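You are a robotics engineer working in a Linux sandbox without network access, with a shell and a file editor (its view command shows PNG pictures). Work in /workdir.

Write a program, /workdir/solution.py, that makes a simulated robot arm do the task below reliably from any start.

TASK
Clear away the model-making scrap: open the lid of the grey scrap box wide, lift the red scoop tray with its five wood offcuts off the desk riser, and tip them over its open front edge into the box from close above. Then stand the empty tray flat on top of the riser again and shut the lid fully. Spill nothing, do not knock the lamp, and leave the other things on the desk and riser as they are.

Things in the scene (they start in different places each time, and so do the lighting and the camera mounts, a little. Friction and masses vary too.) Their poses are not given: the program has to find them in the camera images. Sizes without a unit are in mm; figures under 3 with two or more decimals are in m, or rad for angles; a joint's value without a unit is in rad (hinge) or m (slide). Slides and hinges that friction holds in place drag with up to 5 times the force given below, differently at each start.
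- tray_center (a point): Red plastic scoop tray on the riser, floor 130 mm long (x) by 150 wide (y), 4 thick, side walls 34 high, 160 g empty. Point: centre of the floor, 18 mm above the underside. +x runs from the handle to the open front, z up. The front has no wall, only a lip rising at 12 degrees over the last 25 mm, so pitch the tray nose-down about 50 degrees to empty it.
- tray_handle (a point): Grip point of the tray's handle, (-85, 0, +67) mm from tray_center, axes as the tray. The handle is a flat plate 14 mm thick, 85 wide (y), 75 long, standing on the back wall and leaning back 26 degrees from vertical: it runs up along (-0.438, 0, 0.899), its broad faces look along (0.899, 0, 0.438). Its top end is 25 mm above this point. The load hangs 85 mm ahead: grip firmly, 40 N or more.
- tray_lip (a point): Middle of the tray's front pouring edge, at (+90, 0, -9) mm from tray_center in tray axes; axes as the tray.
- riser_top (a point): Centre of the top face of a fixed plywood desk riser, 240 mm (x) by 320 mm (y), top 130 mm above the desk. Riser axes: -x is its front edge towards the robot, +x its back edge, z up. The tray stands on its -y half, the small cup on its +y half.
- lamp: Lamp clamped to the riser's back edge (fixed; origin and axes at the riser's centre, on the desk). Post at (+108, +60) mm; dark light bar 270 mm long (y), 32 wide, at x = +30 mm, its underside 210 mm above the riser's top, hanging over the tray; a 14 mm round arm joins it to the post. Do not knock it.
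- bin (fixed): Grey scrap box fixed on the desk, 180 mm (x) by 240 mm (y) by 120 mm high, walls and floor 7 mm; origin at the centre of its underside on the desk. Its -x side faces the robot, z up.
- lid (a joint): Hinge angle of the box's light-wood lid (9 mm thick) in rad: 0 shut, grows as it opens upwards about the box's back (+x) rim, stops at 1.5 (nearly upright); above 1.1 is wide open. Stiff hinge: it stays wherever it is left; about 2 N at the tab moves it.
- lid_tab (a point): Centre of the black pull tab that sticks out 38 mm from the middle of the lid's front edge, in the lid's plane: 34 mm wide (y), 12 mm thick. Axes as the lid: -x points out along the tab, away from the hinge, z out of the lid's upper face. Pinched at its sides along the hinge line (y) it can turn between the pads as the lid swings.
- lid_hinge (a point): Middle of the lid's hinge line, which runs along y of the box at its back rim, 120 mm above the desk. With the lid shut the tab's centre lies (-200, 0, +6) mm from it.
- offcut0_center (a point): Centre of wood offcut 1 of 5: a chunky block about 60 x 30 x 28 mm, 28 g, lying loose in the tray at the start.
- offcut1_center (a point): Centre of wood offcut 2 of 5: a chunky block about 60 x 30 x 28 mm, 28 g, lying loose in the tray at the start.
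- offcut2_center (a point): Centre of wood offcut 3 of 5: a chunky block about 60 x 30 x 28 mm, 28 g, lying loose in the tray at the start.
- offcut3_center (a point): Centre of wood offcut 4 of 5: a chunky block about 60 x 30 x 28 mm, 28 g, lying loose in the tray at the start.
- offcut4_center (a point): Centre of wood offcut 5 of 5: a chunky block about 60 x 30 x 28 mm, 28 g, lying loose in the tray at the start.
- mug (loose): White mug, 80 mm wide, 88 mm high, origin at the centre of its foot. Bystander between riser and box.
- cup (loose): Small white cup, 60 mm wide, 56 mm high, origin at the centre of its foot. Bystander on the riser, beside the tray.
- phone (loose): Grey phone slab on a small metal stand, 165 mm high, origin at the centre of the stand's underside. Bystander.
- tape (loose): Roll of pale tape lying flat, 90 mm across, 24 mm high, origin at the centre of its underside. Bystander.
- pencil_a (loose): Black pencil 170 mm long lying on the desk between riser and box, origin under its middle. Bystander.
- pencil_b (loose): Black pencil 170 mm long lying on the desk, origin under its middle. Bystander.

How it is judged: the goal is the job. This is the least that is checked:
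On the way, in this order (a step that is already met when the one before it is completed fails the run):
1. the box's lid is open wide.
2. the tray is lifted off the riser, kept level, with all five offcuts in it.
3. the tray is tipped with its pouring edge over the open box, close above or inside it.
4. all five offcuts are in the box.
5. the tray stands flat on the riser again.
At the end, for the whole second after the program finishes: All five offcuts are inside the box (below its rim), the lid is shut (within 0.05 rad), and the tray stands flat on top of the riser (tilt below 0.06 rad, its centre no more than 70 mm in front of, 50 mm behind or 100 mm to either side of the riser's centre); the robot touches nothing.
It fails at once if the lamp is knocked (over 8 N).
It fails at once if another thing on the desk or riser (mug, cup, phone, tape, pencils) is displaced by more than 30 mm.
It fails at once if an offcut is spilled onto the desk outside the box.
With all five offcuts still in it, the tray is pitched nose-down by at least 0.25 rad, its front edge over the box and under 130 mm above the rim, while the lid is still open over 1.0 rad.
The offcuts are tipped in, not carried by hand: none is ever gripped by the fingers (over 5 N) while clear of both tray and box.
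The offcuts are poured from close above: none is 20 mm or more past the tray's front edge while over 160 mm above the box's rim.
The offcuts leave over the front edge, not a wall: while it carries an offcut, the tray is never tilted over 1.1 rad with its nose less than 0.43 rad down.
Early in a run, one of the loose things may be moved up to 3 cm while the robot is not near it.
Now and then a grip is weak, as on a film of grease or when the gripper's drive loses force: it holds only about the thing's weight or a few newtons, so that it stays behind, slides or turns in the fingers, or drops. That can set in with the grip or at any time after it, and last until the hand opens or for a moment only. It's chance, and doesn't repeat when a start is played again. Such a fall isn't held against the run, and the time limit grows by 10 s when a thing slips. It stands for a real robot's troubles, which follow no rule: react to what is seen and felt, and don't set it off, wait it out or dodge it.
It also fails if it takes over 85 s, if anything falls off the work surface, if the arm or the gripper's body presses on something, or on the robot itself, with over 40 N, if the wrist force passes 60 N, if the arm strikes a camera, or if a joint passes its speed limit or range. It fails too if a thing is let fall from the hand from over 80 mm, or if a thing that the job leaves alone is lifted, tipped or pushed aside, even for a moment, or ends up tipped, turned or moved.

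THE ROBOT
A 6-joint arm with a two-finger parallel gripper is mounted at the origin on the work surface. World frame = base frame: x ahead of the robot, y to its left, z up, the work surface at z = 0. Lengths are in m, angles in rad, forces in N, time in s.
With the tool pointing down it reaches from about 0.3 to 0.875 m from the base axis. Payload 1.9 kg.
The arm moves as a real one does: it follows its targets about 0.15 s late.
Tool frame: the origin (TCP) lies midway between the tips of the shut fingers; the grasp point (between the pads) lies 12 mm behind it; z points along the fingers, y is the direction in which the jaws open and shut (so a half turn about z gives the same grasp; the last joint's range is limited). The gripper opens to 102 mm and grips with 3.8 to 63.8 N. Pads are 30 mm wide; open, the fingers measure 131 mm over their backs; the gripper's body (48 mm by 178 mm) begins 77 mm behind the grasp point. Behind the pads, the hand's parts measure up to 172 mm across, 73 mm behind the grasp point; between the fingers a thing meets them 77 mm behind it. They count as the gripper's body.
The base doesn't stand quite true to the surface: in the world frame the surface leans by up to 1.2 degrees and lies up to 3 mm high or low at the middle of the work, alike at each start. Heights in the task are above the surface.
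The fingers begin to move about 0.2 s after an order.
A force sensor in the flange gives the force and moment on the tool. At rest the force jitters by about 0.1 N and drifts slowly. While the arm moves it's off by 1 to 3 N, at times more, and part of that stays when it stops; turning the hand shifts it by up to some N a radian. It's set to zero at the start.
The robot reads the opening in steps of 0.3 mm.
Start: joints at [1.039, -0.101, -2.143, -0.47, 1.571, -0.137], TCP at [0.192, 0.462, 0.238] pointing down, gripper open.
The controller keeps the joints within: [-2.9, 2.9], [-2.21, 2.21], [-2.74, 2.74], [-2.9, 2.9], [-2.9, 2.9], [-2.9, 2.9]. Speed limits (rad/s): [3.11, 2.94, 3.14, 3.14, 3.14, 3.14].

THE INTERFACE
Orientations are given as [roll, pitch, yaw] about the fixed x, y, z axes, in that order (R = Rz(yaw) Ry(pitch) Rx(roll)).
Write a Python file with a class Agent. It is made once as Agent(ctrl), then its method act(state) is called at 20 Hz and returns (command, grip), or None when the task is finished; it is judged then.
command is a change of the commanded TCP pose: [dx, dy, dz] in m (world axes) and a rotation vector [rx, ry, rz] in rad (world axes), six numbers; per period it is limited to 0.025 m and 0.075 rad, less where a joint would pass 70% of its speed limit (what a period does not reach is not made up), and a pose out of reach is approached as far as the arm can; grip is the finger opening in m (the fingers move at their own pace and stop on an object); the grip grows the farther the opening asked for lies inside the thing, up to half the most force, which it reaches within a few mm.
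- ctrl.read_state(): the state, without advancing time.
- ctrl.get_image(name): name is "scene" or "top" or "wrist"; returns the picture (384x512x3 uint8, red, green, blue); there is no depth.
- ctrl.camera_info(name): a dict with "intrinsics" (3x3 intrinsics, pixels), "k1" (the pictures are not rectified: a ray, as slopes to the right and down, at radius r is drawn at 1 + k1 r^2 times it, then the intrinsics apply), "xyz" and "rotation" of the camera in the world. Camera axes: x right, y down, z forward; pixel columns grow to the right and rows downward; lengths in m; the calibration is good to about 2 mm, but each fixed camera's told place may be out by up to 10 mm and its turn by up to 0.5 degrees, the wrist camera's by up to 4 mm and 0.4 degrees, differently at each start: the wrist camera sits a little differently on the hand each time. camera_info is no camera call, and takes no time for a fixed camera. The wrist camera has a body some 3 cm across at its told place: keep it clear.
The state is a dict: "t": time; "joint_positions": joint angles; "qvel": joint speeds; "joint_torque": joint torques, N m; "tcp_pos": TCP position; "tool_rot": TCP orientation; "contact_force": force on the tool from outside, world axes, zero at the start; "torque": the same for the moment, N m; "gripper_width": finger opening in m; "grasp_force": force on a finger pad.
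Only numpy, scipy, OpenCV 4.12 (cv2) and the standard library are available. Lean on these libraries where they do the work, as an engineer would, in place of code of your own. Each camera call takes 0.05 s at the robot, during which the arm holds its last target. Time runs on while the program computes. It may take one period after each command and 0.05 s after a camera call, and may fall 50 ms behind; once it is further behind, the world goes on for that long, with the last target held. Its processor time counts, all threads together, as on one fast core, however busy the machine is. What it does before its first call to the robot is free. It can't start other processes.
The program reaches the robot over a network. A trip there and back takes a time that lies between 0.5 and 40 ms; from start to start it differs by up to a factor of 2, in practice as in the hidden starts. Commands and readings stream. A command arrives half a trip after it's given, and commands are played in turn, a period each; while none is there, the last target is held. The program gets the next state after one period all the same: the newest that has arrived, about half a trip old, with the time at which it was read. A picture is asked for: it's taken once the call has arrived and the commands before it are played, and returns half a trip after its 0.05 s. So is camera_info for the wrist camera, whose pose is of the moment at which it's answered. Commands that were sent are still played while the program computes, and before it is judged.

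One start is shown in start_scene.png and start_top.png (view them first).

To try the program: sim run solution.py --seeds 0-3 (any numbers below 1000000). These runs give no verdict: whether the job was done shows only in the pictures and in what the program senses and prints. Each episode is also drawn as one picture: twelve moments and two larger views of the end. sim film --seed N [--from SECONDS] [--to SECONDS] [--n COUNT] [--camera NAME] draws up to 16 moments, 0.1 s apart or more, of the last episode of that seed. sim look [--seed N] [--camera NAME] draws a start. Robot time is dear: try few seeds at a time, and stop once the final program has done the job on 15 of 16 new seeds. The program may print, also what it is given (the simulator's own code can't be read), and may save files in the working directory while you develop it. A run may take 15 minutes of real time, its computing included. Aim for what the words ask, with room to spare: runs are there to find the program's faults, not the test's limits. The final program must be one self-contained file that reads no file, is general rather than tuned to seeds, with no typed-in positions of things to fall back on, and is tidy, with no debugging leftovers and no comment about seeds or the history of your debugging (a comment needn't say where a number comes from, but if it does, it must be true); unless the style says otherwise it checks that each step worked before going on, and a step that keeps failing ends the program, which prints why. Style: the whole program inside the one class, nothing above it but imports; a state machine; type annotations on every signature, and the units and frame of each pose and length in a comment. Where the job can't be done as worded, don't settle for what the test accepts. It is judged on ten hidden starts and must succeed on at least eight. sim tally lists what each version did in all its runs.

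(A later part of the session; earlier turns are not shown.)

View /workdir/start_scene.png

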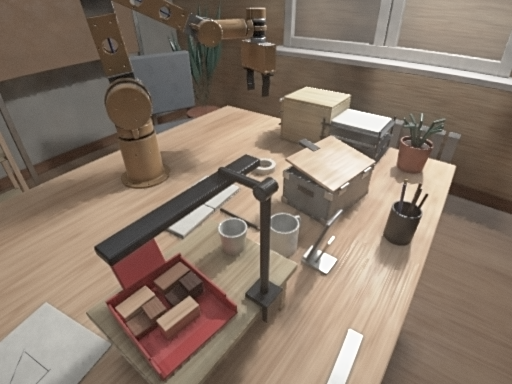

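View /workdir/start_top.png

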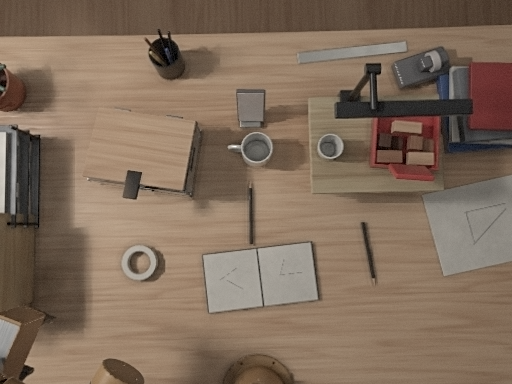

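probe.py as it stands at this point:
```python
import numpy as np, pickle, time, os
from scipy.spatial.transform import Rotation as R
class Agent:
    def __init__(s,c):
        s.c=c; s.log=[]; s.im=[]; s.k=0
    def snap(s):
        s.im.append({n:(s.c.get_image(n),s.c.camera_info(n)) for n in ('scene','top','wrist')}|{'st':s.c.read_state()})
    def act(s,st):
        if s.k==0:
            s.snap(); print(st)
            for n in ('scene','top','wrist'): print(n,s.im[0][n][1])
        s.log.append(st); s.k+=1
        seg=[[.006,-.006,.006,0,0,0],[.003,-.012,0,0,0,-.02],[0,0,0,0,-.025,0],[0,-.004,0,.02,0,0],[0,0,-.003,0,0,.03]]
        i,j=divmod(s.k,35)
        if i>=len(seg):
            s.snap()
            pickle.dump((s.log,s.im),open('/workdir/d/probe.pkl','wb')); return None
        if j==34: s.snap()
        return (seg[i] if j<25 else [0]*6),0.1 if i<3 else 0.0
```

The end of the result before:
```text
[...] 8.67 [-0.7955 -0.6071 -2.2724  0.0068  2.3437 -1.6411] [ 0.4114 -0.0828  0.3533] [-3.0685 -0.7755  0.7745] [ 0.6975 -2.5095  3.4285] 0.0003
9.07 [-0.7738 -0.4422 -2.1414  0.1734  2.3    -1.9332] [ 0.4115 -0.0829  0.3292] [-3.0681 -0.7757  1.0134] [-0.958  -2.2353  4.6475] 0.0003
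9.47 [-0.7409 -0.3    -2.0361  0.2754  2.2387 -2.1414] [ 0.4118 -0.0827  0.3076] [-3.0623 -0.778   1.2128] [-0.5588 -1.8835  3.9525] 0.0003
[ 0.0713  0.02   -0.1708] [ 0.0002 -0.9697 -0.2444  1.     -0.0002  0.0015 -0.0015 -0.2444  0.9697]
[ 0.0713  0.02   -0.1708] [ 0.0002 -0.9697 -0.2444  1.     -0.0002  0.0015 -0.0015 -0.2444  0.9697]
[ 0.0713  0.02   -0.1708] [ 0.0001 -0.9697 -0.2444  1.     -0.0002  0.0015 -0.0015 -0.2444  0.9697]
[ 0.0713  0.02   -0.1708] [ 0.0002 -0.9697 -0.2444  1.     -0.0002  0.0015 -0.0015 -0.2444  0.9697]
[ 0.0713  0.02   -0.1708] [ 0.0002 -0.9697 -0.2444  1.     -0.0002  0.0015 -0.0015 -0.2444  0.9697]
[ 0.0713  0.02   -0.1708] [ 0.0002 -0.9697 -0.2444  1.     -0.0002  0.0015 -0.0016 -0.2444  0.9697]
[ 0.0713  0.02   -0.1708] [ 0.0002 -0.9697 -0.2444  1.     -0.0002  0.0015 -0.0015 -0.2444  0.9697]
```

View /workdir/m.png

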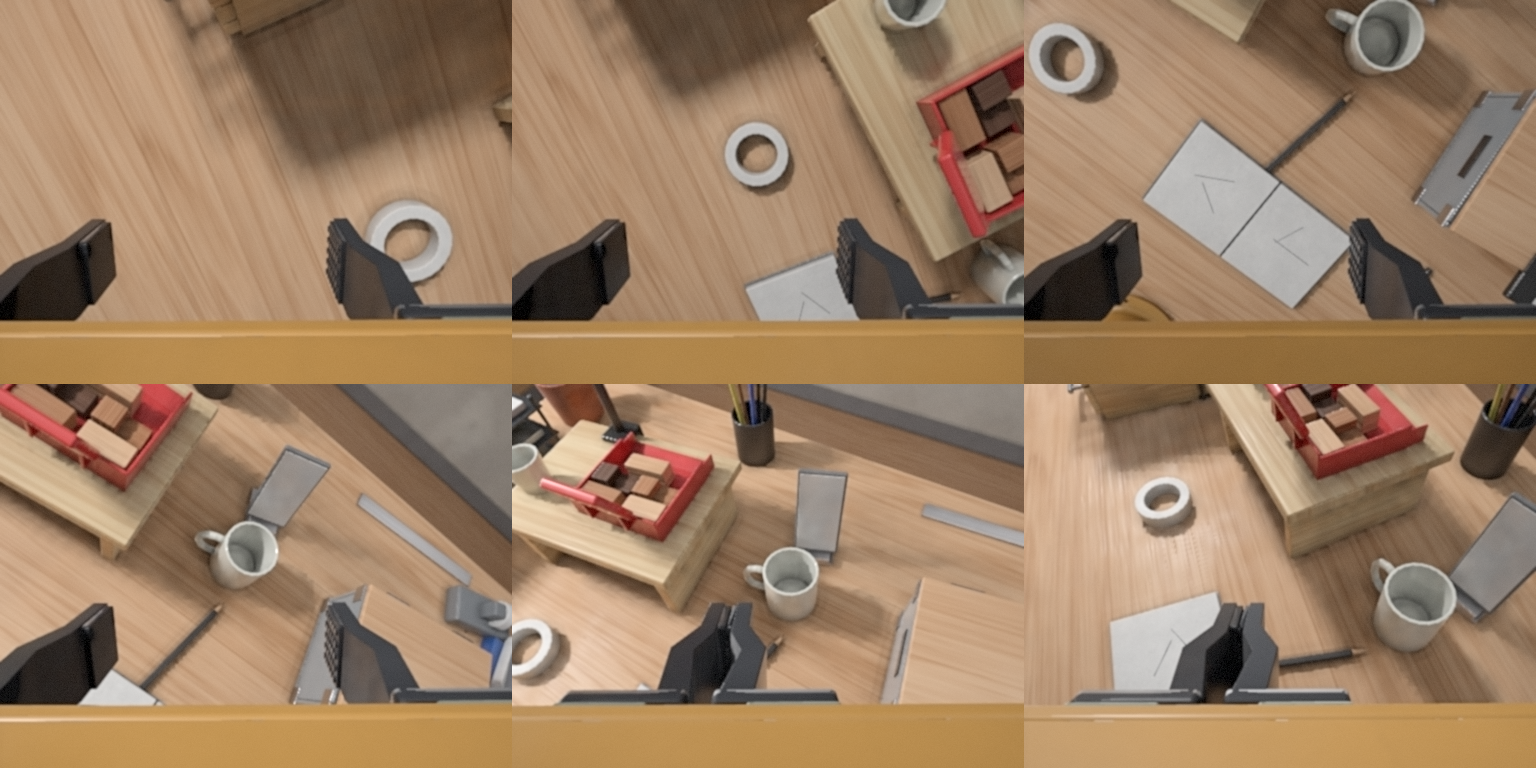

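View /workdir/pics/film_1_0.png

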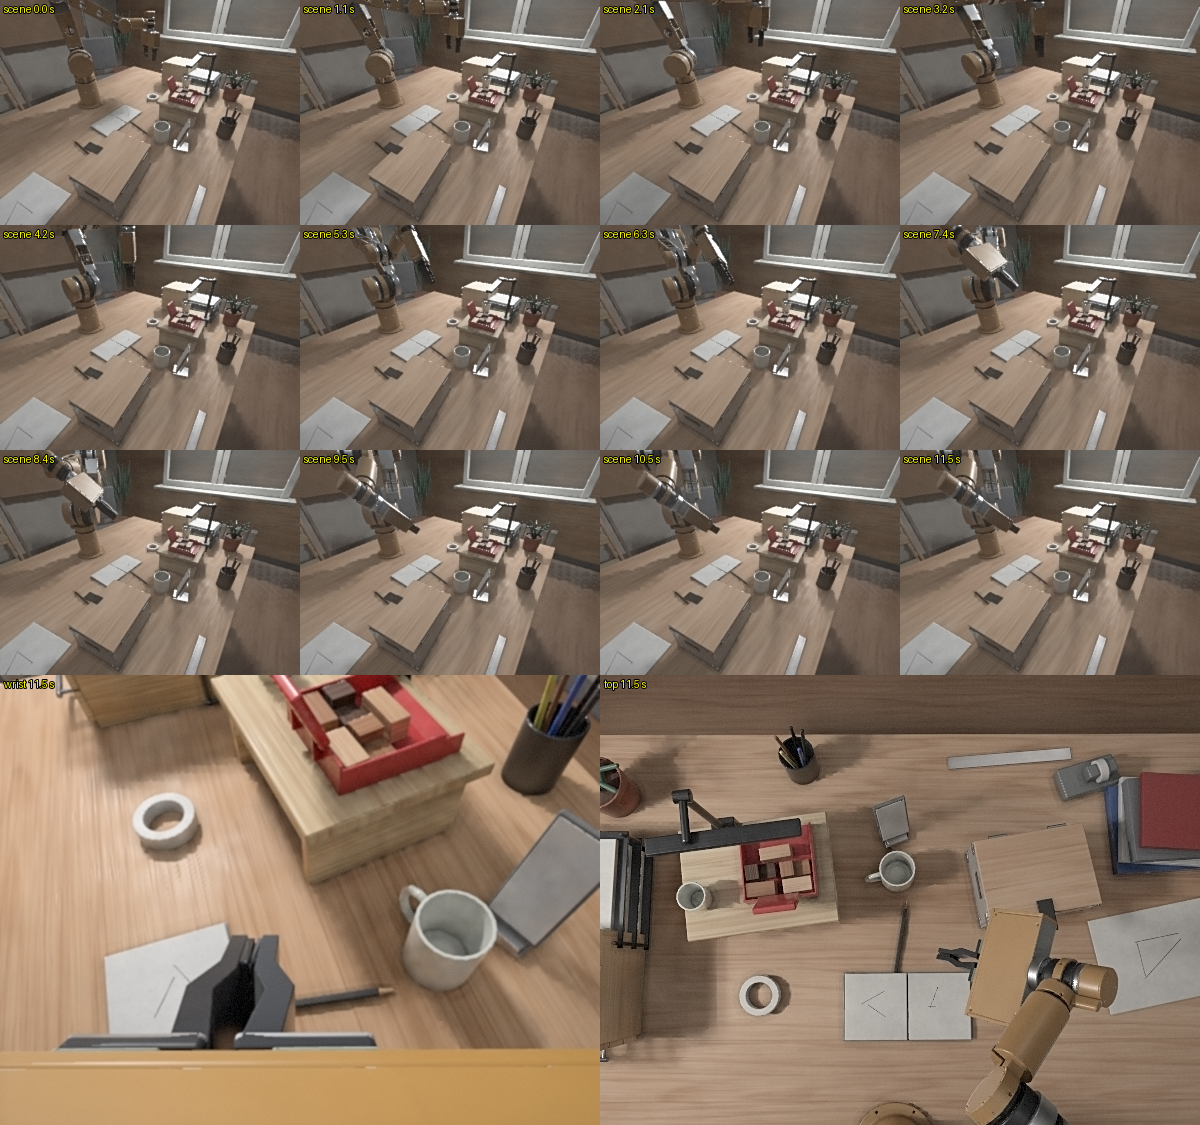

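```bash
cd /workdir; cat > kin.py <<'E'
import pickle,numpy as np
from scipy.spatial.transform import Rotation as R
from scipy.optimize import least_squares
np.set_printoptions(precision=4,suppress=True,linewidth=200)
log,im=pickle.load(open('d/probe.pkl','rb'))
Q=np.array([s['joint_positions'] for s in log]);P=np.array([s['tcp_pos'] for s in log]);RR=R.from_euler('xyz',[s['tool_rot'] for s in log])
q0=np.array([0,0,0,np.pi/2,np.pi/2,0])
import itertools
best=None
for sg in itertools.product([1,-1],repeat=3):
  for a5 in ([1,0,0],):
    ax=[[0,0,1],[0,sg[0],0],[0,-sg[0],0],[0,sg[0],0],np.array(a5)*sg[1],[0,0,sg[2]]]
    Rs=[];r=R.identity(len(Q))
    for j in range(6):
        r=r*R.from_rotvec((Q[:,j]-q0[j])[:,None]*np.array(ax[j]));Rs.append(r)
    e=(r.inv()*RR);m=e.mean();err=(e*m.inv()).magnitude().max()
    if best is None or err<best[0]: best=(err,ax,m,Rs)
print(best[0],best[1],best[2].as_matrix())
Rs=[r.as_matrix() for r in best[3]]
cols={'z0':np.tile([0,0,1.],(len(Q),1)),'x1':Rs[0][:,:,0],'y1':Rs[0][:,:,1],'x2':Rs[1][:,:,0],'z2':Rs[1][:,:,2],'x3':Rs[2][:,:,0],'z3':Rs[2][:,:,2],'x4':Rs[3][:,:,0],'z4':Rs[3][:,:,2],'y5':Rs[4][:,:,1],'z5':Rs[4][:,:,2]}
A=np.stack([c.ravel() for c in cols.values()],1);x=np.linalg.lstsq(A,P.ravel(),rcond=None)[0]
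print(dict(zip(cols,x.round(4))),np.abs(A@x-P.ravel()).max())
E
python3 kin.py
```

```text
1.0316721568350672e-15 [[0, 0, 1], [0, 1, 0], [0, -1, 0], [0, 1, 0], array([1, 0, 0]), [0, 0, -1]] [[ 1.  0. -0.]
 [ 0. -1. -0.]
 [-0.  0. -1.]]
{'z0': np.float64(0.287), 'x1': np.float64(0.0), 'y1': np.float64(0.0683), 'x2': np.float64(0.0), 'z2': np.float64(0.3561), 'x3': np.float64(-0.0), 'z3': np.float64(0.3591), 'x4': np.float64(0.2112), 'z4': np.float64(0.0), 'y5': np.float64(-0.0), 'z5': np.float64(-0.24)} 9.922618282587337e-16
```

```bash
cd /workdir; mkdir -p tops; for s in 0 1 2 3 4 5; do cp pics/look_$((s+1)).png tops/$s.png; done; time (for s in $(seq 6 29); do p=$(sim look --seed $s --camera top | awk '{print $2}'); cp $p tops/$s.png; done); python3 -c "
import cv2,numpy as np
I=[cv2.imread(f'tops/{i}.png')[30:250] for i in range(6,30)]
cv2.imwrite('m.png',np.vstack([np.hstack(I[k:k+3]) for k in range(0,24,3)]))
I=[cv2.resize(cv2.imread(f'tops/{i}.png')[70:240],None,fx=3,fy=3,interpolation=cv2.INTER_CUBIC) for i in (0,1)]
cv2.imwrite('m2.png',np.vstack(I))"
```

View /workdir/m.png

View /workdir/m2.png

```text

real	0m26.016s
user	0m0.519s
sys	0m0.103s
```

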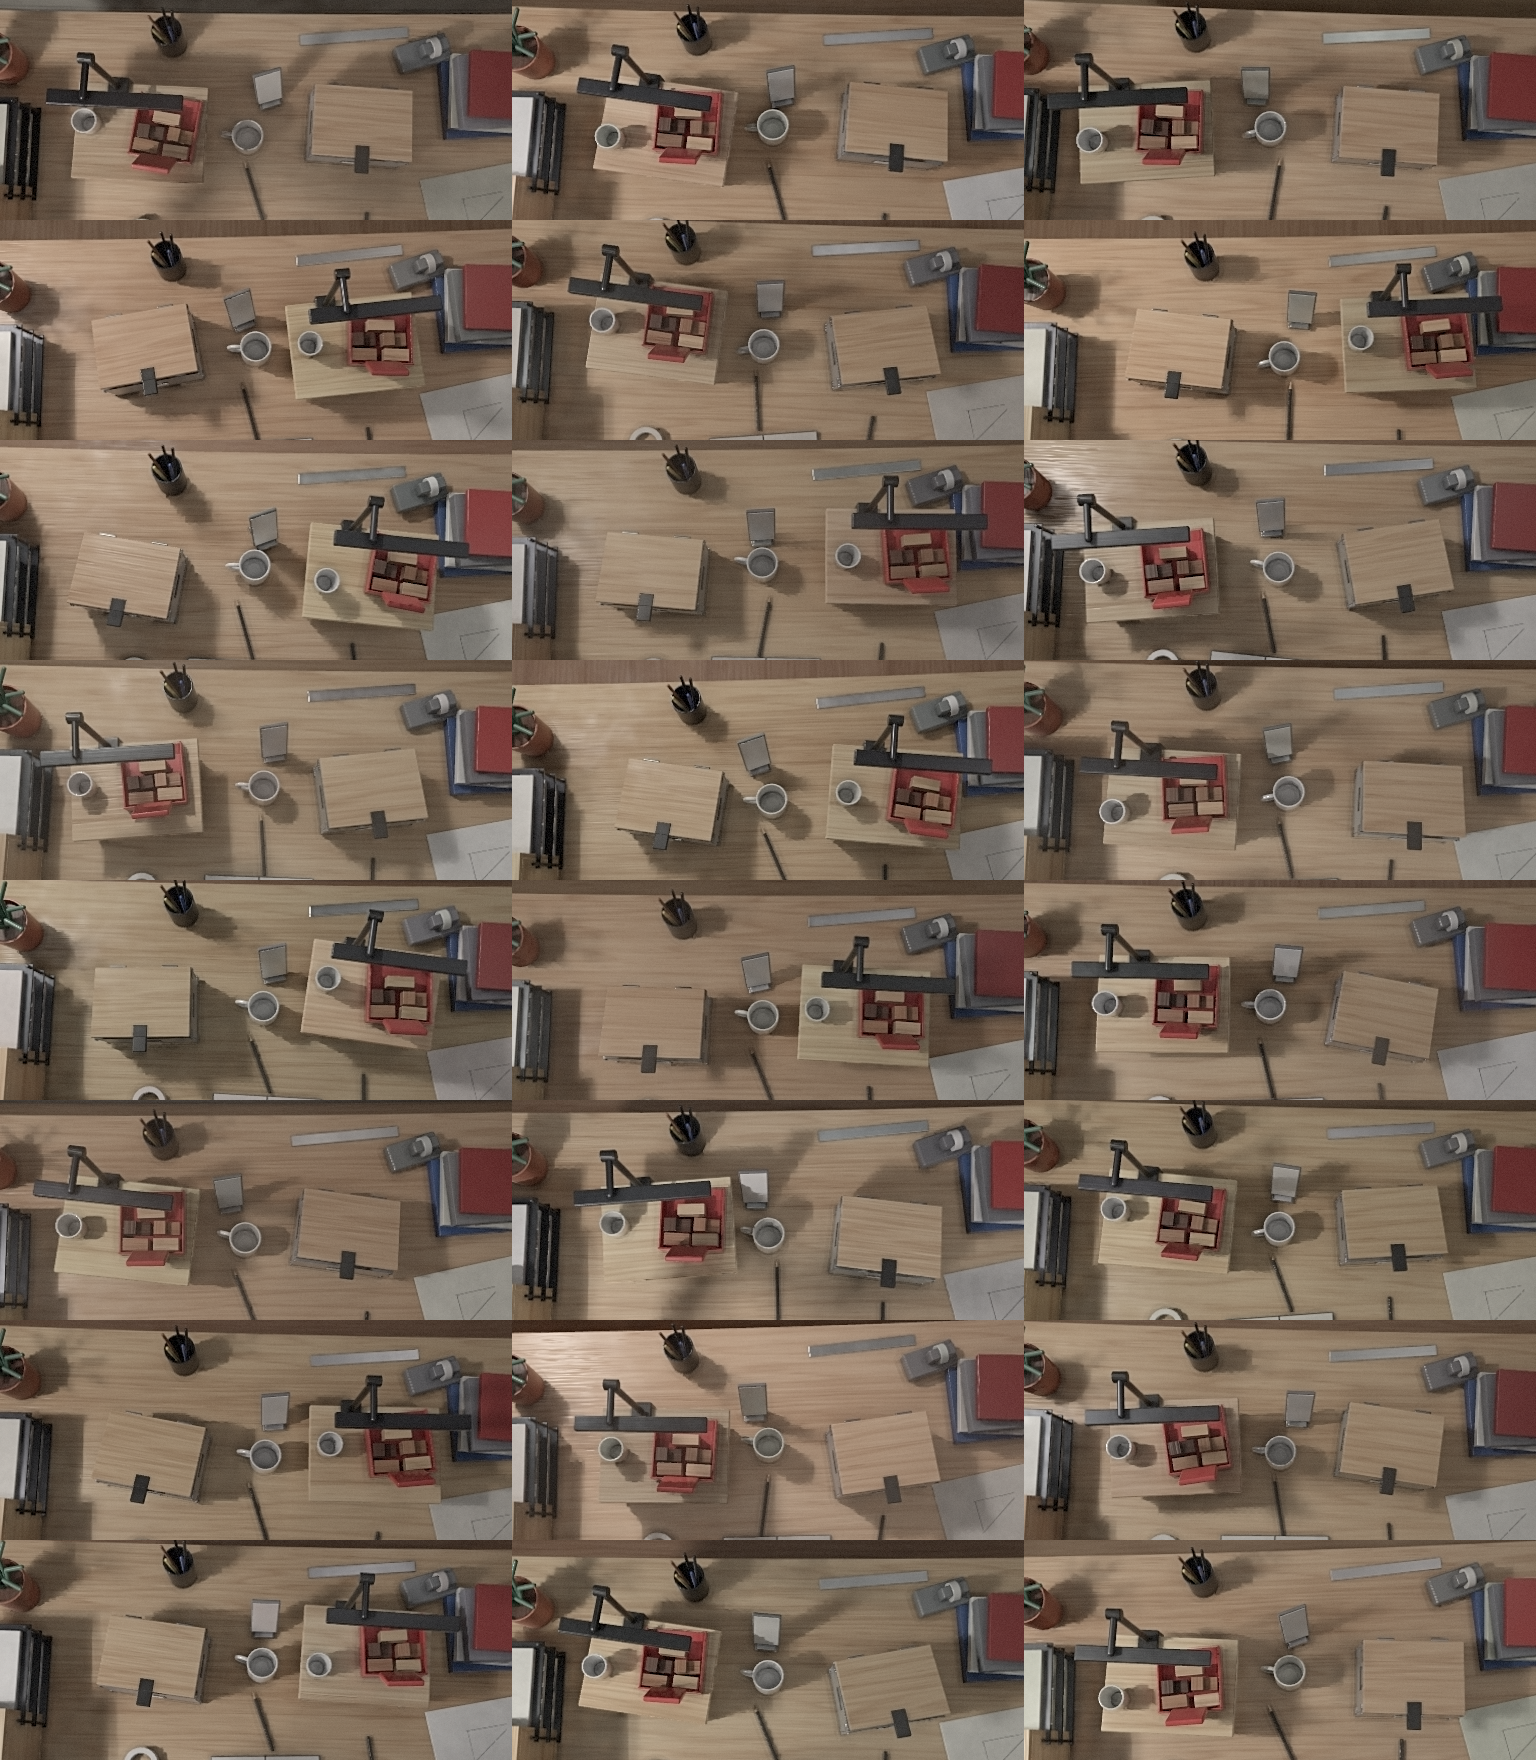

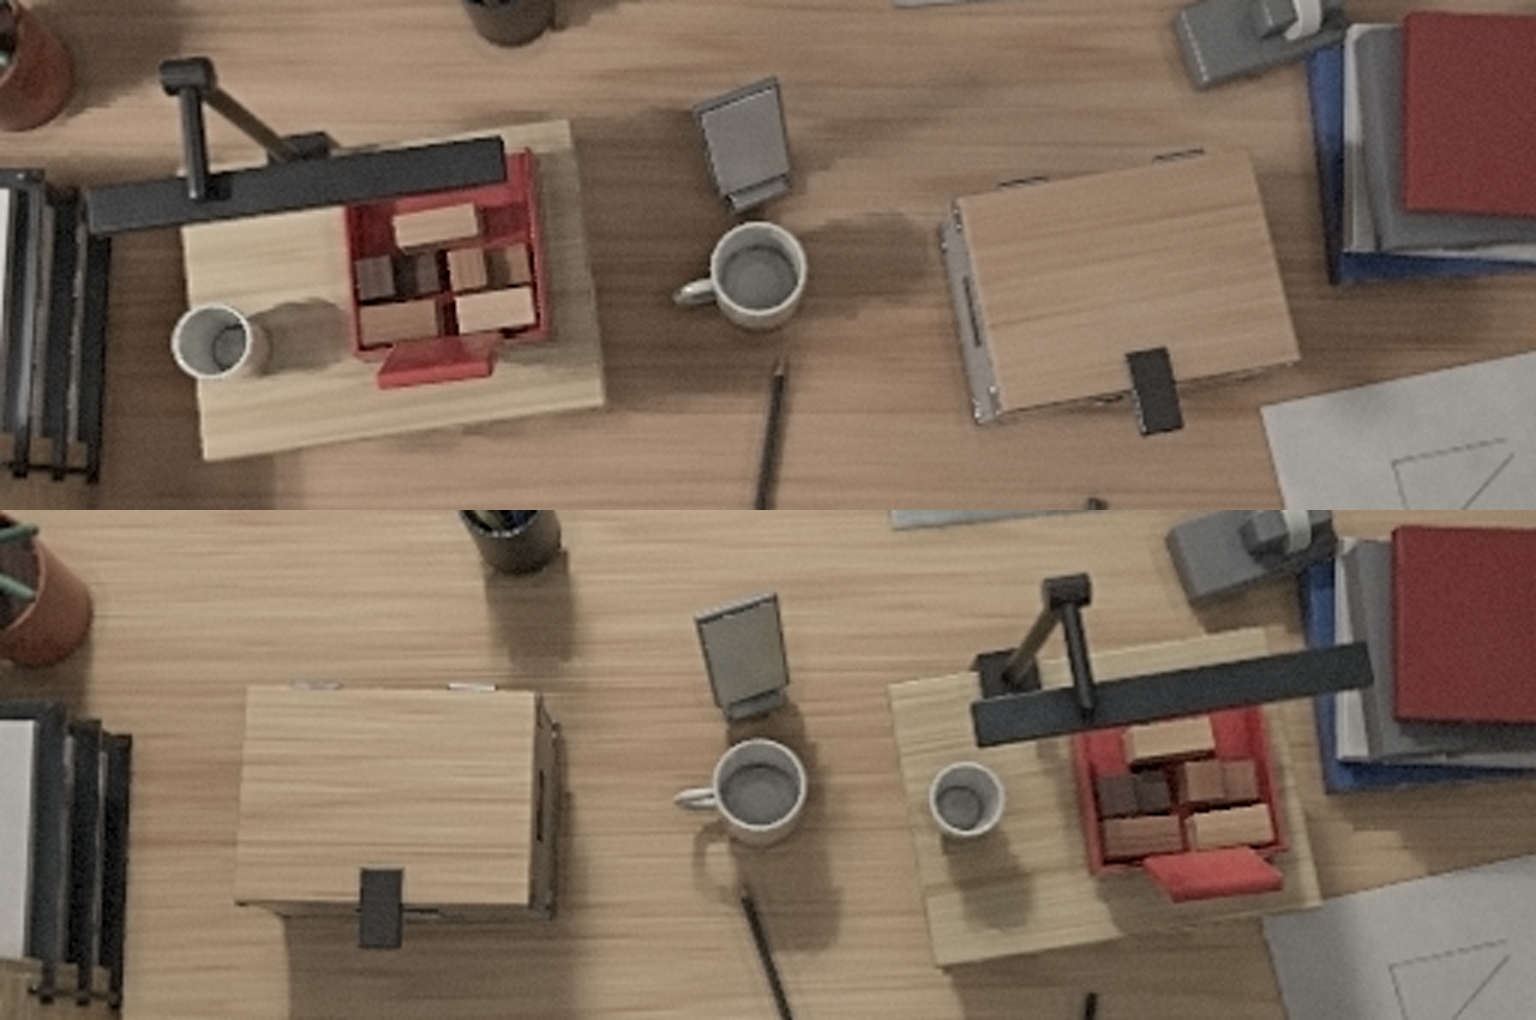

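```bash
cd /workdir; cat > coarse.py <<'E'
import cv2,numpy as np
from scipy.spatial.transform import Rotation as R
def project(v,P):
    c=(P-v['xyz'])@v['R']; s=c[...,:2]/np.maximum(c[...,2:],1e-3)
    s=s*(1+v['k1']*np.minimum((s**2).sum(-1,keepdims=True),2))
    return s*v['K'][[0,1],[0,1]]+v['K'][:2,2]
def view(img,i): return dict(img=img,K=i['intrinsics'],k1=i['k1'],xyz=i['xyz'],R=R.from_euler('xyz',i['rotation']).as_matrix())
C=0.004
def plan(v,z):
    x,y=np.meshgrid(np.arange(.2,.9,C),np.arange(-.62,.62,C),indexing='ij')
    P=np.stack([x,y,x*0+z],-1);uv=project(v,P).astype(np.float32)
    return cv2.remap(cv2.GaussianBlur(v['img'],(0,0),.7),uv,None,cv2.INTER_LINEAR).astype(np.float32),P
def search(f,P,rects,yaws):
    a=np.arange(-35,36)*C;X,Y=np.meshgrid(a,a,indexing='ij');best=(-9,)
    for yaw in yaws:
        x=np.cos(yaw)*X+np.sin(yaw)*Y;y=-np.sin(yaw)*X+np.cos(yaw)*Y
        m={1:[],-1:[]}
        for s,x0,x1,y0,y1 in rects:
            k=((x>=x0)&(x<=x1)&(y>=y0)&(y<=y1)).astype(np.float32)
            m[s].append(cv2.filter2D(f,-1,k/k.sum()))
        sc=np.min(m[1],0)-np.max(m[-1],0)+np.mean(m[1],0)-np.mean(m[-1],0)
        i=np.unravel_index(sc.argmax(),sc.shape)
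        if sc[i]>best[0]:
            s2=sc.copy();s2[max(i[0]-25,0):i[0]+25,max(i[1]-25,0):i[1]+25]=-9
            best=(sc[i],P[i],yaw,s2.max())
    return best
def redness(I):
    r,g,b=np.moveaxis(I.astype(np.float32),-1,0)
    return (r-2*g+b)/(r+20)
def tab(v):
    I,P=plan(v,.16); f=-np.log(np.maximum(2*I[...,0]-I[...,2],40))
    return search(f,P,[(1,-.014,.011,-.012,.012),(1,.011,.036,-.012,.012),(-1,.024,.06,.025,.07),(-1,.024,.06,-.07,-.025),(-1,.052,.11,-.03,.03),(-1,-.05,-.026,-.02,.02)],np.arange(-.45,.46,.15))
def tray(v):
    I,P=plan(v,.165); f=np.clip((redness(I)-.2)/.15,0,1)
    return search(f,P,[(1,-.06,.04,.068,.08),(1,-.06,.04,-.08,-.068),(1,-.09,-.06,-.03,.03),(-1,-.06,.04,.09,.11),(-1,-.06,.04,-.11,-.09),(-1,-.04,0,-.055,.055)],np.arange(-.45,.46,.075))
if __name__=='__main__':
    import pickle,time
    np.set_printoptions(precision=3,suppress=True)
    info=pickle.load(open('d/probe.pkl','rb'))[1][0]['top'][1];out=[]
    for s in range(30):
        im=cv2.imread(f'tops/{s}.png');v=view(im[...,::-1].copy(),info)
        t=time.process_time();a=tab(v);b=tray(v);print(s,a[1],np.array([a[0],a[3],a[2]]),b[1],np.array([b[0],b[3],b[2]]),round(time.process_time()-t,2))
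E
python3 coarse.py
```

```text
0 [0.672 0.356 0.16 ] [2.351 2.349 0.15 ] [0.608 0.24  0.165] [ 0.744  0.419 -0.075] 0.35
1 [0.832 0.204 0.16 ] [ 2.437  1.963 -0.45 ] [ 0.6   -0.332  0.165] [0.902 0.413 0.225] 0.2
2 [0.676 0.296 0.16 ] [ 2.819  2.622 -0.   ] [0.592 0.204 0.165] [0.61  0.403 0.3  ] 0.2
3 [0.736 0.264 0.16 ] [ 2.851  2.014 -0.   ] [0.652 0.172 0.165] [0.579 0.352 0.15 ] 0.2
4 [0.708 0.288 0.16 ] [ 2.367  2.296 -0.   ] [ 0.816 -0.62   0.165] [0.636 0.48  0.   ] 0.2
5 [0.664 0.332 0.16 ] [2.147 1.762 0.15 ] [0.588 0.232 0.165] [ 0.763  0.308 -0.15 ] 0.2
6 [0.676 0.308 0.16 ] [ 2.116  1.583 -0.   ] [0.6   0.204 0.165] [ 0.605  0.294 -0.225] 0.2
7 [0.696 0.268 0.16 ] [ 2.666  2.641 -0.   ] [0.616 0.176 0.165] [ 0.799  0.417 -0.225] 0.2
8 [0.684 0.364 0.16 ] [2.731 2.412 0.15 ] [0.612 0.248 0.165] [ 0.909  0.325 -0.075] 0.2
9 [0.828 0.204 0.16 ] [ 2.339  1.761 -0.45 ] [ 0.624 -0.312  0.165] [ 0.604  0.228 -0.45 ] 0.2
10 [ 0.512 -0.304  0.16 ] [2.318 2.107 0.15 ] [0.66  0.2   0.165] [0.506 0.416 0.225] 0.2
11 [0.824 0.176 0.16 ] [ 2.375  2.233 -0.3  ] [ 0.624 -0.384  0.165] [1.219 0.615 0.075] 0.2
12 [0.836 0.2   0.16 ] [ 2.332  1.955 -0.45 ] [ 0.596 -0.356  0.165] [ 0.788  0.327 -0.075] 0.2
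13 [0.876 0.608 0.16 ] [1.935 1.642 0.45 ] [ 0.636 -0.364  0.165] [1.152 0.484 0.15 ] 0.2
14 [ 0.516 -0.308  0.16 ] [1.885 1.595 0.15 ] [0.608 0.236 0.165] [0.81  0.498 0.15 ] 0.2
15 [ 0.404 -0.612  0.16 ] [ 1.876  1.848 -0.45 ] [ 0.732 -0.62   0.165] [0.571 0.501 0.   ] 0.2
16 [0.82  0.188 0.16 ] [ 2.564  1.937 -0.45 ] [ 0.588 -0.38   0.165] [ 1.054  0.526 -0.15 ] 0.2
17 [ 0.48  -0.324  0.16 ] [ 1.868  1.761 -0.   ] [0.6   0.192 0.165] [0.665 0.369 0.15 ] 0.2
18 [ 0.736 -0.244  0.16 ] [1.909 1.859 0.45 ] [ 0.632 -0.352  0.165] [ 0.917  0.406 -0.15 ] 0.2
19 [ 0.672 -0.204  0.16 ] [2.113 1.695 0.15 ] [ 0.596 -0.304  0.165] [0.574 0.385 0.   ] 0.2
20 [0.704 0.312 0.16 ] [2.315 1.409 0.15 ] [0.624 0.208 0.165] [0.7   0.391 0.375] 0.2
21 [ 0.504 -0.228  0.16 ] [ 2.15   1.622 -0.   ] [0.608 0.232 0.165] [ 0.482  0.335 -0.15 ] 0.2
22 [ 0.484 -0.292  0.16 ] [ 2.319  1.911 -0.   ] [0.624 0.168 0.165] [0.943 0.392 0.15 ] 0.2
23 [ 0.52  -0.292  0.16 ] [2.533 2.118 0.15 ] [ 0.836 -0.62   0.165] [0.631 0.375 0.   ] 0.2
24 [0.5   0.264 0.16 ] [ 2.706  1.916 -0.3  ] [ 0.6   -0.352  0.165] [1.127 0.381 0.075] 0.2
25 [0.872 0.608 0.16 ] [2.173 1.697 0.45 ] [0.592 0.184 0.165] [0.801 0.4   0.375] 0.2
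26 [ 0.512 -0.264  0.16 ] [ 2.061  1.591 -0.15 ] [0.616 0.184 0.165] [0.807 0.39  0.375] 0.21
27 [0.536 0.252 0.16 ] [ 2.498  1.361 -0.15 ] [ 0.652 -0.336  0.165] [1.216 0.528 0.15 ] 0.21
28 [0.692 0.308 0.16 ] [ 2.405  1.987 -0.15 ] [0.616 0.212 0.165] [ 0.643  0.417 -0.225] 0.2
29 [ 0.48  -0.324  0.16 ] [ 2.286  2.03  -0.   ] [0.572 0.2   0.165] [0.666 0.402 0.225] 0.2
```

```bash
cd /workdir; cat > b.py <<'E'
from coarse import *
o=[]
for s in (0,4,13,14,15,21,25):
    im=cv2.imread(f'tops/{s}.png')[30:250];I=cv2.GaussianBlur(im[...,::-1].astype(np.float32),(0,0),.7)
    r=np.clip(redness(I)/.5,0,1)*255; w=np.clip((I[...,0]-I[...,2])/(I[...,0]+20)/.3,0,1)*255
    o.append(np.hstack([im,np.dstack([r]*3),np.dstack([w]*3)]))
cv2.imwrite('m.png',np.vstack(o).astype(np.uint8))
E
python3 b.py
```

View /workdir/m.png

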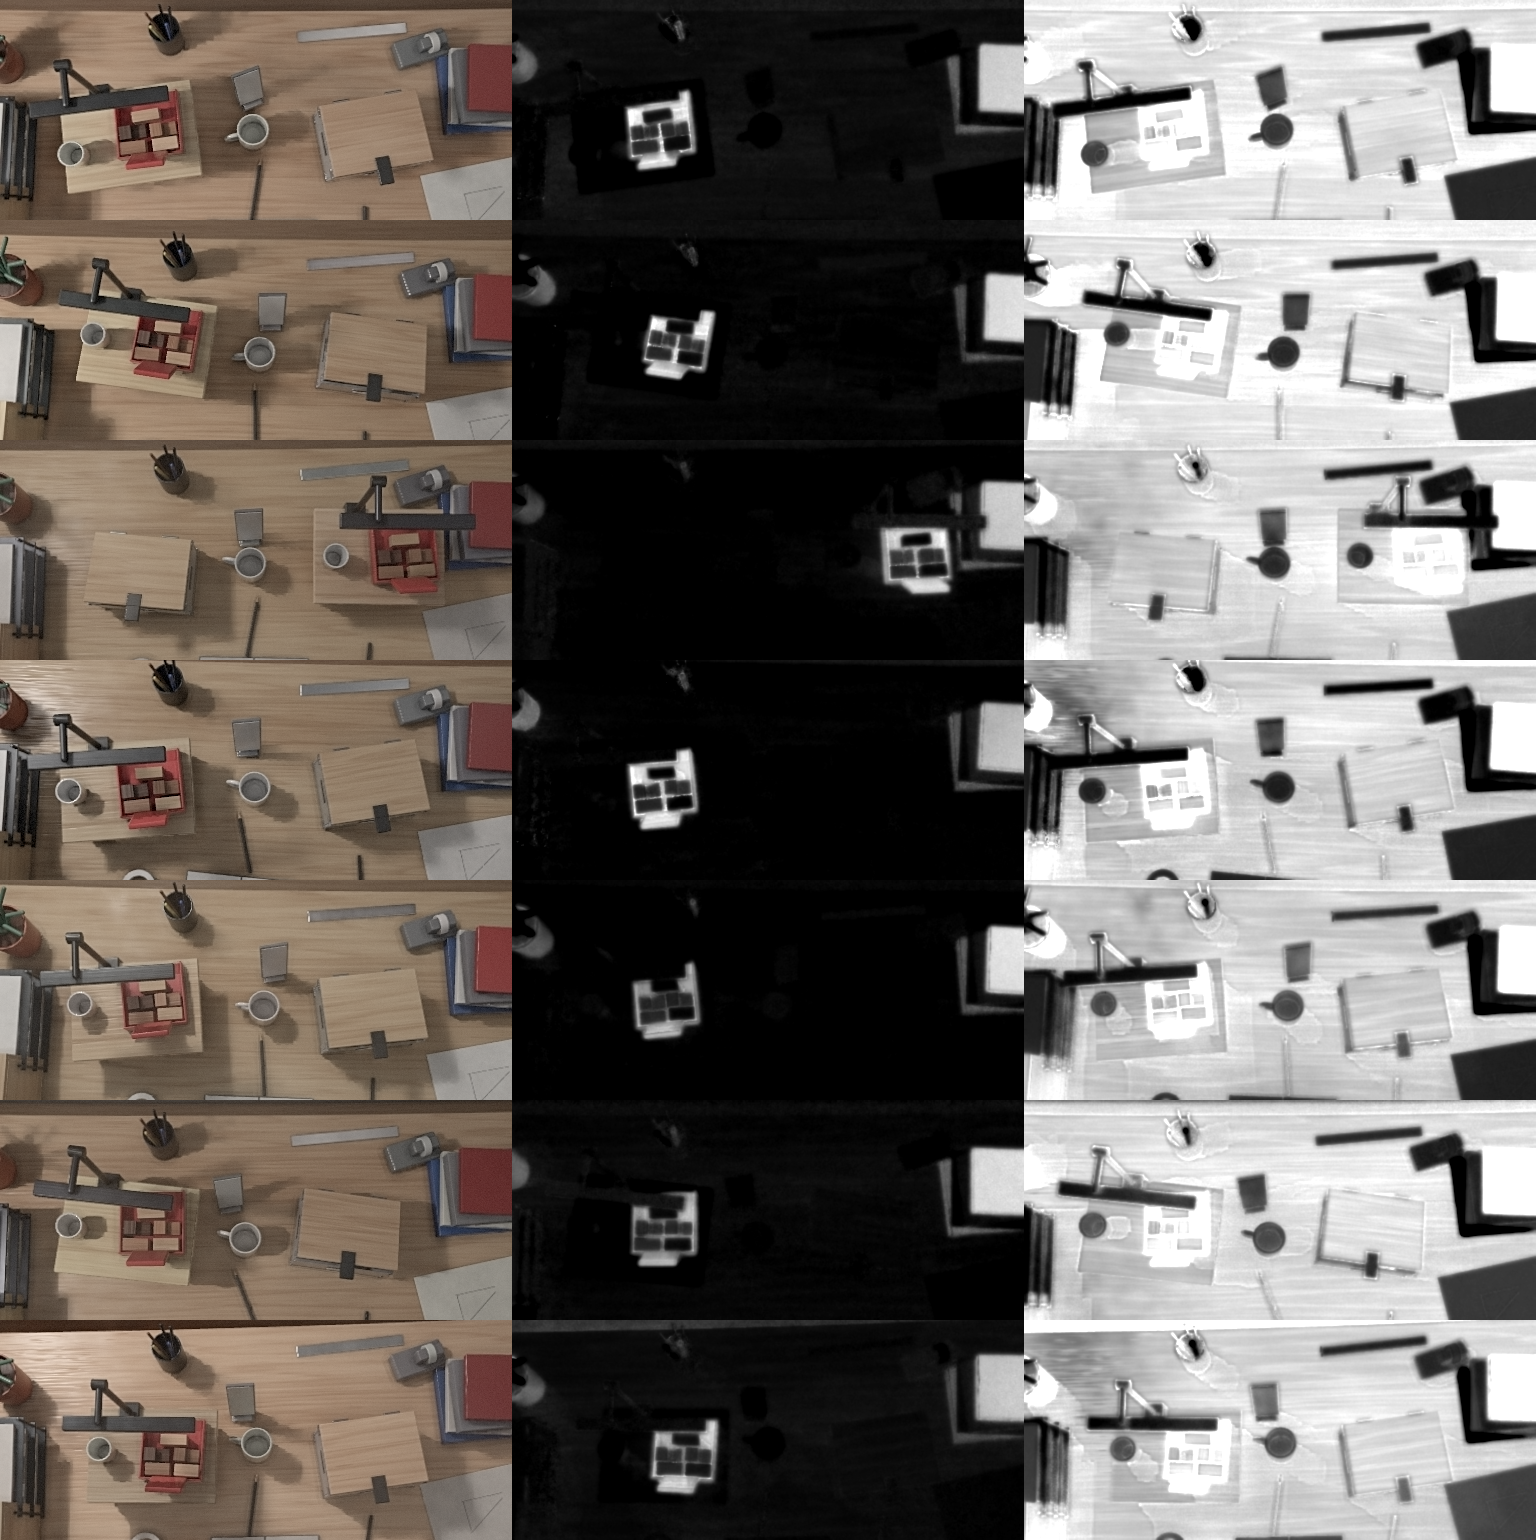

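```bash
cd /workdir; python3 - <<'E'
s=open('coarse.py').read()
a=s.index('def tab(v)');b=s.index("if __name__")
s=s[:a]+'''def tab(v,tr):
    I,P=plan(v,.16); f=np.log(np.maximum(2*I[...,0]-I[...,2],40))
    a=np.arange(-55,56)*C;X,Y=np.meshgrid(a,a,indexing='ij');best=(-9,)
    for yaw in np.arange(-.45,.46,.15):
        x=np.cos(yaw)*X+np.sin(yaw)*Y;y=-np.sin(yaw)*X+np.cos(yaw)*Y
        def mean(g,x0,x1,y0,y1):
            k=((x>=x0)&(x<=x1)&(y>=y0)&(y<=y1)).astype(np.float32);return cv2.filter2D(g,-1,k/k.sum())
        dark=np.maximum(mean(f,-.014,.011,-.012,.012),mean(f,.011,.036,-.012,.012))
        lid=mean(f,.052,.17,-.1,.1);sd=np.sqrt(np.maximum(mean(f*f,.052,.17,-.1,.1)-lid**2,0))
        light=np.min([lid,mean(f,.024,.05,.025,.07),mean(f,.024,.05,-.07,-.025)],0)
        sc=light-dark-3*sd+.3*np.minimum(mean(f,-.045,-.026,-.015,.015)-dark,.5)
        sc[np.linalg.norm(P-tr,axis=-1)<.28]=-9
        sc[np.linalg.norm(P[...,:2],axis=-1)>.78]=-9
        i=np.unravel_index(sc.argmax(),sc.shape)
        if sc[i]>best[0]:
            s2=sc.copy();s2[max(i[0]-25,0):i[0]+25,max(i[1]-25,0):i[1]+25]=-9
            best=(sc[i],P[i],yaw,s2.max())
    return best
def tray(v):
    I,P=plan(v,.165); m=(redness(I)>.19).astype(np.uint8)
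    m=cv2.morphologyEx(m,cv2.MORPH_CLOSE,np.ones((3,3),np.uint8));best=(9,)
    for c in cv2.findContours(m,cv2.RETR_EXTERNAL,cv2.CHAIN_APPROX_NONE)[0]:
        p=P[c[:,0,1],c[:,0,0],:2].astype(np.float32)
        (x,y),(w,h),a=cv2.minAreaRect(p)
        e=abs(w-.165)+abs(h-.165)
        if np.hypot(x,y)<.85 and e<best[0]: best=(e,np.array([x,y,.165]),np.radians((a+45)%90-45),0)
    return best
'''+s[b:].replace('a=tab(v);b=tray(v)','b=tray(v);a=tab(v,b[1])')
open('coarse.py','w').write(s)
E
python3 coarse.py
```

```text
0 [ 0.496 -0.316  0.16 ] [ 1.304 -0.069  0.3  ] [0.601 0.241 0.165] [0.022 0.    0.111] 0.29
1 [0.496 0.292 0.16 ] [ 1.321  0.453 -0.   ] [ 0.576 -0.336  0.165] [0.024 0.    0.124] 0.12
2 [ 0.5   -0.236  0.16 ] [ 1.388  0.234 -0.3  ] [0.591 0.204 0.165] [ 0.027  0.    -0.157] 0.11
3 [ 0.54  -0.316  0.16 ] [1.204 0.19  0.15 ] [0.651 0.174 0.165] [ 0.023  0.    -0.153] 0.11
4 [ 0.5   -0.288  0.16 ] [ 1.281  0.263 -0.15 ] [0.62  0.201 0.165] [ 0.023  0.    -0.165] 0.11
5 [ 0.532 -0.308  0.16 ] [1.272 0.239 0.15 ] [0.583 0.23  0.165] [0.027 0.    0.071] 0.11
6 [ 0.52 -0.26  0.16] [ 1.02  -0.081 -0.   ] [0.591 0.204 0.165] [ 0.033  0.    -0.18 ] 0.12
7 [ 0.524 -0.312  0.16 ] [ 1.432  0.156 -0.   ] [0.609 0.178 0.165] [ 0.025  0.    -0.074] 0.11
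8 [ 0.512 -0.264  0.16 ] [ 1.362  0.162 -0.15 ] [0.608 0.248 0.165] [0.024 0.    0.   ] 0.11
9 [0.516 0.232 0.16 ] [ 1.096 -0.093  0.3  ] [ 0.61  -0.304  0.165] [0.03 0.   0.  ] 0.12
10 [ 0.516 -0.304  0.16 ] [1.284 0.223 0.15 ] [0.724 0.169 0.165] [ 0.089  0.    -0.769] 0.11
11 [0.504 0.24  0.16 ] [ 1.261  0.171 -0.   ] [ 0.608 -0.384  0.165] [0.015 0.    0.042] 0.11
12 [0.488 0.316 0.16 ] [ 1.146  0.401 -0.15 ] [ 0.577 -0.353  0.165] [ 0.032  0.    -0.197] 0.12
13 [0.5   0.276 0.16 ] [ 0.795  0.254 -0.   ] [ 0.622 -0.362  0.165] [0.018 0.    0.   ] 0.11
14 [ 0.516 -0.308  0.16 ] [1.276 0.045 0.15 ] [0.603 0.235 0.165] [0.026 0.    0.124] 0.11
15 [ 0.508 -0.304  0.16 ] [1.034 0.239 0.15 ] [0.622 0.229 0.165] [0.022 0.    0.1  ] 0.12
16 [0.48  0.236 0.16 ] [ 0.987  0.182 -0.   ] [ 0.57  -0.377  0.165] [ 0.008  0.    -0.153] 0.12
17 [ 0.48  -0.324  0.16 ] [ 1.015 -0.064 -0.   ] [0.592 0.19  0.165] [0.036 0.    0.   ] 0.11
18 [0.52 0.26 0.16] [ 0.961  0.195 -0.   ] [ 0.623 -0.349  0.165] [ 0.01   0.    -0.077] 0.12
19 [0.472 0.268 0.16 ] [ 0.982  0.165 -0.   ] [ 0.575 -0.303  0.165] [ 0.04   0.    -0.055] 0.11
20 [ 0.492 -0.248  0.16 ] [ 0.804  0.134 -0.15 ] [0.622 0.208 0.165] [0.02 0.   0.  ] 0.11
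21 [ 0.5   -0.224  0.16 ] [ 1.17   0.125 -0.15 ] [0.588 0.204 0.165] [ 0.098  0.    -0.686] 0.12
22 [ 0.484 -0.292  0.16 ] [ 1.429  0.04  -0.   ] [0.614 0.168 0.165] [0.02 0.   0.  ] 0.11
23 [ 0.52  -0.292  0.16 ] [1.366 0.103 0.15 ] [0.618 0.198 0.165] [ 0.027  0.    -0.095] 0.11
24 [0.5   0.264 0.16 ] [ 1.433  0.155 -0.3  ] [ 0.582 -0.35   0.165] [0.026 0.    0.   ] 0.12
25 [ 0.488 -0.304  0.16 ] [ 1.002 -0.01   0.15 ] [0.588 0.185 0.165] [ 0.029  0.    -0.062] 0.11
26 [ 0.512 -0.264  0.16 ] [ 1.128  0.153 -0.15 ] [0.609 0.183 0.165] [0.023 0.    0.157] 0.11
27 [0.536 0.252 0.16 ] [ 1.338  0.226 -0.15 ] [ 0.632 -0.338  0.165] [0.03 0.   0.  ] 0.12
28 [ 0.464 -0.324  0.16 ] [ 1.163 -0.114  0.15 ] [0.611 0.213 0.165] [ 0.028  0.    -0.091] 0.12
29 [ 0.484 -0.324  0.16 ] [ 1.271  0.147 -0.   ] [0.563 0.2   0.165] [0.029 0.    0.062] 0.11
```

```bash
cd /workdir; python3 - <<'E'
s=open('coarse.py').read()
a=s.index('def tray(v)');b=s.index("if __name__")
s=s[:a]+'''def tray(v):
    I,P=plan(v,.165); f=redness(I);f=np.clip((f-np.median(f))/.3,0,1);f[np.linalg.norm(P[...,:2],axis=-1)>.88]=0
    return search(f,P,[(1,-.06,.03,.069,.079),(1,-.06,.03,-.079,-.069),(1,-.07,-.062,-.075,.075),(1,-.085,-.06,-.02,.02),(-1,-.06,.03,.09,.105),(-1,-.06,.03,-.105,-.09),(-1,-.125,-.105,-.06,.06)],np.arange(-.45,.46,.075))
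'''+s[b:]
open('coarse.py','w').write(s)
open('probe.py','w').write(s[:s.index("if __name__")]+'''
import pickle,glob
class Agent:
    def __init__(s,c): s.c=c;s.g=s.run();s.im=[];s.grip=.07
    def act(s,st):
        s.st=st;return next(s.g,None)
    def snap(s,names=('wrist',)):
        s.im.append({n:view(s.c.get_image(n),s.c.camera_info(n)) for n in names}|{'st':s.c.read_state()})
    def move(s,p,r):
        d=p-s.p;w=(r*s.r.inv()).as_rotvec();n=int(max(np.linalg.norm(d)/.25,np.linalg.norm(w)/.8,.5)*20)
        u=np.linspace(0,1,n+1);u=u*u*(3-2*u)
        for k in np.diff(u): yield np.r_[d,w]*k,s.grip
        s.p,s.r=p,r
        for k in range(8): yield np.zeros(6),s.grip
    def run(s):
        s.p=s.st['tcp_pos'];s.r=R.from_euler('xyz',s.st['tool_rot'])
        s.snap(('top','scene','wrist'));v=s.im[0]['top'];tr=tray(v);tb=tab(v,tr[1]);print(tr,tb)
        def rot(yaw,tilt,spin): return R.from_euler('ZYZ',[yaw,-tilt,spin])*R.from_euler('x',np.pi)
        def box():
            r=rot(tb[2],.5,0)
            yield from s.move(tb[1]+r.apply([0,0,-.16]),r);s.snap()
            yield from s.move(tb[1]+r.apply([0,0,-.07]),r);s.snap()
            yield from s.move(tb[1]+r.apply([0,0,-.18]),r)
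        def tra():
            h=tr[1]+R.from_euler('z',tr[2]).apply([-.085,0,.05])
            r=rot(tr[2],.454,np.pi/2)
            yield from s.move(h+r.apply([0,0,-.08]),r);s.snap()
            r=rot(tr[2],.454,0)
            yield from s.move(h+r.apply([0,0,-.10]),r);s.snap()
        yield from s.move(s.p+[.1,-.05,.08],s.r)
        if tr[1][1]>0: yield from tra(); yield from box()
        else: yield from box(); yield from tra(); s.im=[s.im[i] for i in (0,3,4,1,2)]
        pickle.dump((tr,tb,s.im),open('/workdir/d/v%05d.pkl'%(abs(v['xyz'][0])*1e5),'wb'))
''')
E
python3 coarse.py | cut -d']' -f3-; sim run probe.py --seeds 0-1;  sim run probe.py --seeds 13-15; ls -tr d
```

```text
 [0.608 0.24  0.165] [1.482 0.437 0.   ] 0.45
 [ 0.6   -0.332  0.165] [1.715 0.398 0.15 ] 0.33
 [0.6   0.204 0.165] [ 1.341  0.629 -0.15 ] 0.34
 [0.66  0.172 0.165] [ 1.424  0.416 -0.15 ] 0.31
 [0.628 0.2   0.165] [ 1.271  0.384 -0.15 ] 0.31
 [0.592 0.232 0.165] [1.464 0.379 0.15 ] 0.31
 [0.596 0.204 0.165] [ 1.338  0.451 -0.15 ] 0.31
 [0.62  0.176 0.165] [ 1.383  0.49  -0.15 ] 0.3
 [0.616 0.248 0.165] [1.6   0.445 0.   ] 0.31
 [ 0.628 -0.308  0.165] [ 1.408  0.332 -0.15 ] 0.3
 [0.664 0.204 0.165] [1.228 0.494 0.   ] 0.31
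 [ 0.624 -0.384  0.165] [1.663 0.277 0.   ] 0.32
 [ 0.588 -0.356  0.165] [ 1.453  0.388 -0.45 ] 0.33
 [ 0.636 -0.364  0.165] [1.47  0.315 0.   ] 0.32
 [0.608 0.236 0.165] [1.618 0.319 0.15 ] 0.3
 [0.632 0.232 0.165] [1.315 0.385 0.3  ] 0.28
 [ 0.58  -0.376  0.165] [ 1.724  0.344 -0.15 ] 0.28
 [0.6   0.192 0.165] [1.412 0.571 0.15 ] 0.28
 [ 0.632 -0.352  0.165] [ 1.557  0.143 -0.15 ] 0.28
 [ 0.6   -0.304  0.165] [1.379 0.43  0.   ] 0.29
 [0.632 0.208 0.165] [ 1.443  0.545 -0.15 ] 0.28
 [0.612 0.232 0.165] [1.228 0.543 0.   ] 0.27
 [0.624 0.168 0.165] [1.493 0.375 0.   ] 0.28
 [0.628 0.196 0.165] [ 1.315  0.443 -0.3  ] 0.28
 [ 0.604 -0.352  0.165] [1.688 0.837 0.   ] 0.27
 [0.6   0.188 0.165] [1.24  0.199 0.15 ] 0.29
 [0.62  0.184 0.165] [1.211 0.347 0.075] 0.3
 [ 0.652 -0.336  0.165] [1.67  0.199 0.   ] 0.29
 [0.624 0.212 0.165] [ 1.347  0.764 -0.075] 0.29
 [0.572 0.2   0.165] [1.489 0.398 0.   ] 0.28
seed 0: ran (11.34 s, 0.38 s of it while the program computed)
  peaks (forces smoothed over 0.04 s; joint_speed as a share of its limit): {'wrist_N': 1.95, 'joint_speed': 0.45}
  printed:
    (np.float32(1.4914469), array([0.608, 0.24 , 0.165]), np.float64(5.551115123125783e-17), np.float32(0.43438464)) (np.float32(1.3099469), array([ 0.496, -0.316,  0.16 ]), np.float64(0.14999999999999986), np.float32(0.034171246))
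seed 1: ran (12.17 s, 0.38 s of it while the program computed)
  peaks (forces smoothed over 0.04 s; joint_speed as a share of its limit): {'wrist_N': 1.95, 'joint_speed': 0.64}
  printed:
    (np.float32(1.788918), array([ 0.588, -0.32 ,  0.165]), np.float64(0.07500000000000012), np.float32(0.6546135)) (np.float32(1.3185562), array([0.484, 0.316, 0.16 ]), np.float64(-1.1102230246251565e-16), np.float32(0.4783655))
seed 0 drawn, picture: /workdir/pics/film_3_0.png
seed 1 drawn, picture: /workdir/pics/film_3_1.png
2 run
seed 13: ran (12.28 s, 0.38 s of it while the program computed)
  peaks (forces smoothed over 0.04 s; joint_speed as a share of its limit): {'wrist_N': 1.95, 'joint_speed': 0.59}
  printed:
    (np.float32(1.5009829), array([ 0.636, -0.352,  0.165]), np.float64(0.07500000000000012), np.float32(0.30018747)) (np.float32(0.7906195), array([0.496, 0.296, 0.16 ]), np.float64(-1.1102230246251565e-16), np.float32(0.25616068))
seed 14: ran (11.22 s, 0.37 s of it while the program computed)
  peaks (forces smoothed over 0.04 s; joint_speed as a share of its limit): {'wrist_N': 1.95, 'joint_speed': 0.49}
  printed:
    (np.float32(1.6553612), array([0.576, 0.248, 0.165]), np.float64(0.15000000000000008), np.float32(0.48667797)) (np.float32(1.263673), array([ 0.504, -0.304,  0.16 ]), np.float64(0.14999999999999986), np.float32(0.06298797))
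seed 15: ran (11.36 s, 0.38 s of it while the program computed)
  peaks (forces smoothed over 0.04 s; joint_speed as a share of its limit): {'wrist_N': 1.95, 'joint_speed': 0.45}
  printed:
    (np.float32(1.4697351), array([0.608, 0.264, 0.165]), np.float64(0.07500000000000012), np.float32(0.50984544)) (np.float32(1.038376), array([ 0.5  , -0.284,  0.16 ]), np.float64(0.14999999999999986), np.float32(0.34339908))
seed 13 drawn, picture: /workdir/pics/film_6_13.png
seed 14 drawn, picture: /workdir/pics/film_6_14.png
seed 15 drawn, picture: /workdir/pics/film_6_15.png
3 run
probe.pkl
v39351.pkl
v37093.pkl
v40358.pkl
v38256.pkl
v40716.pkl
```

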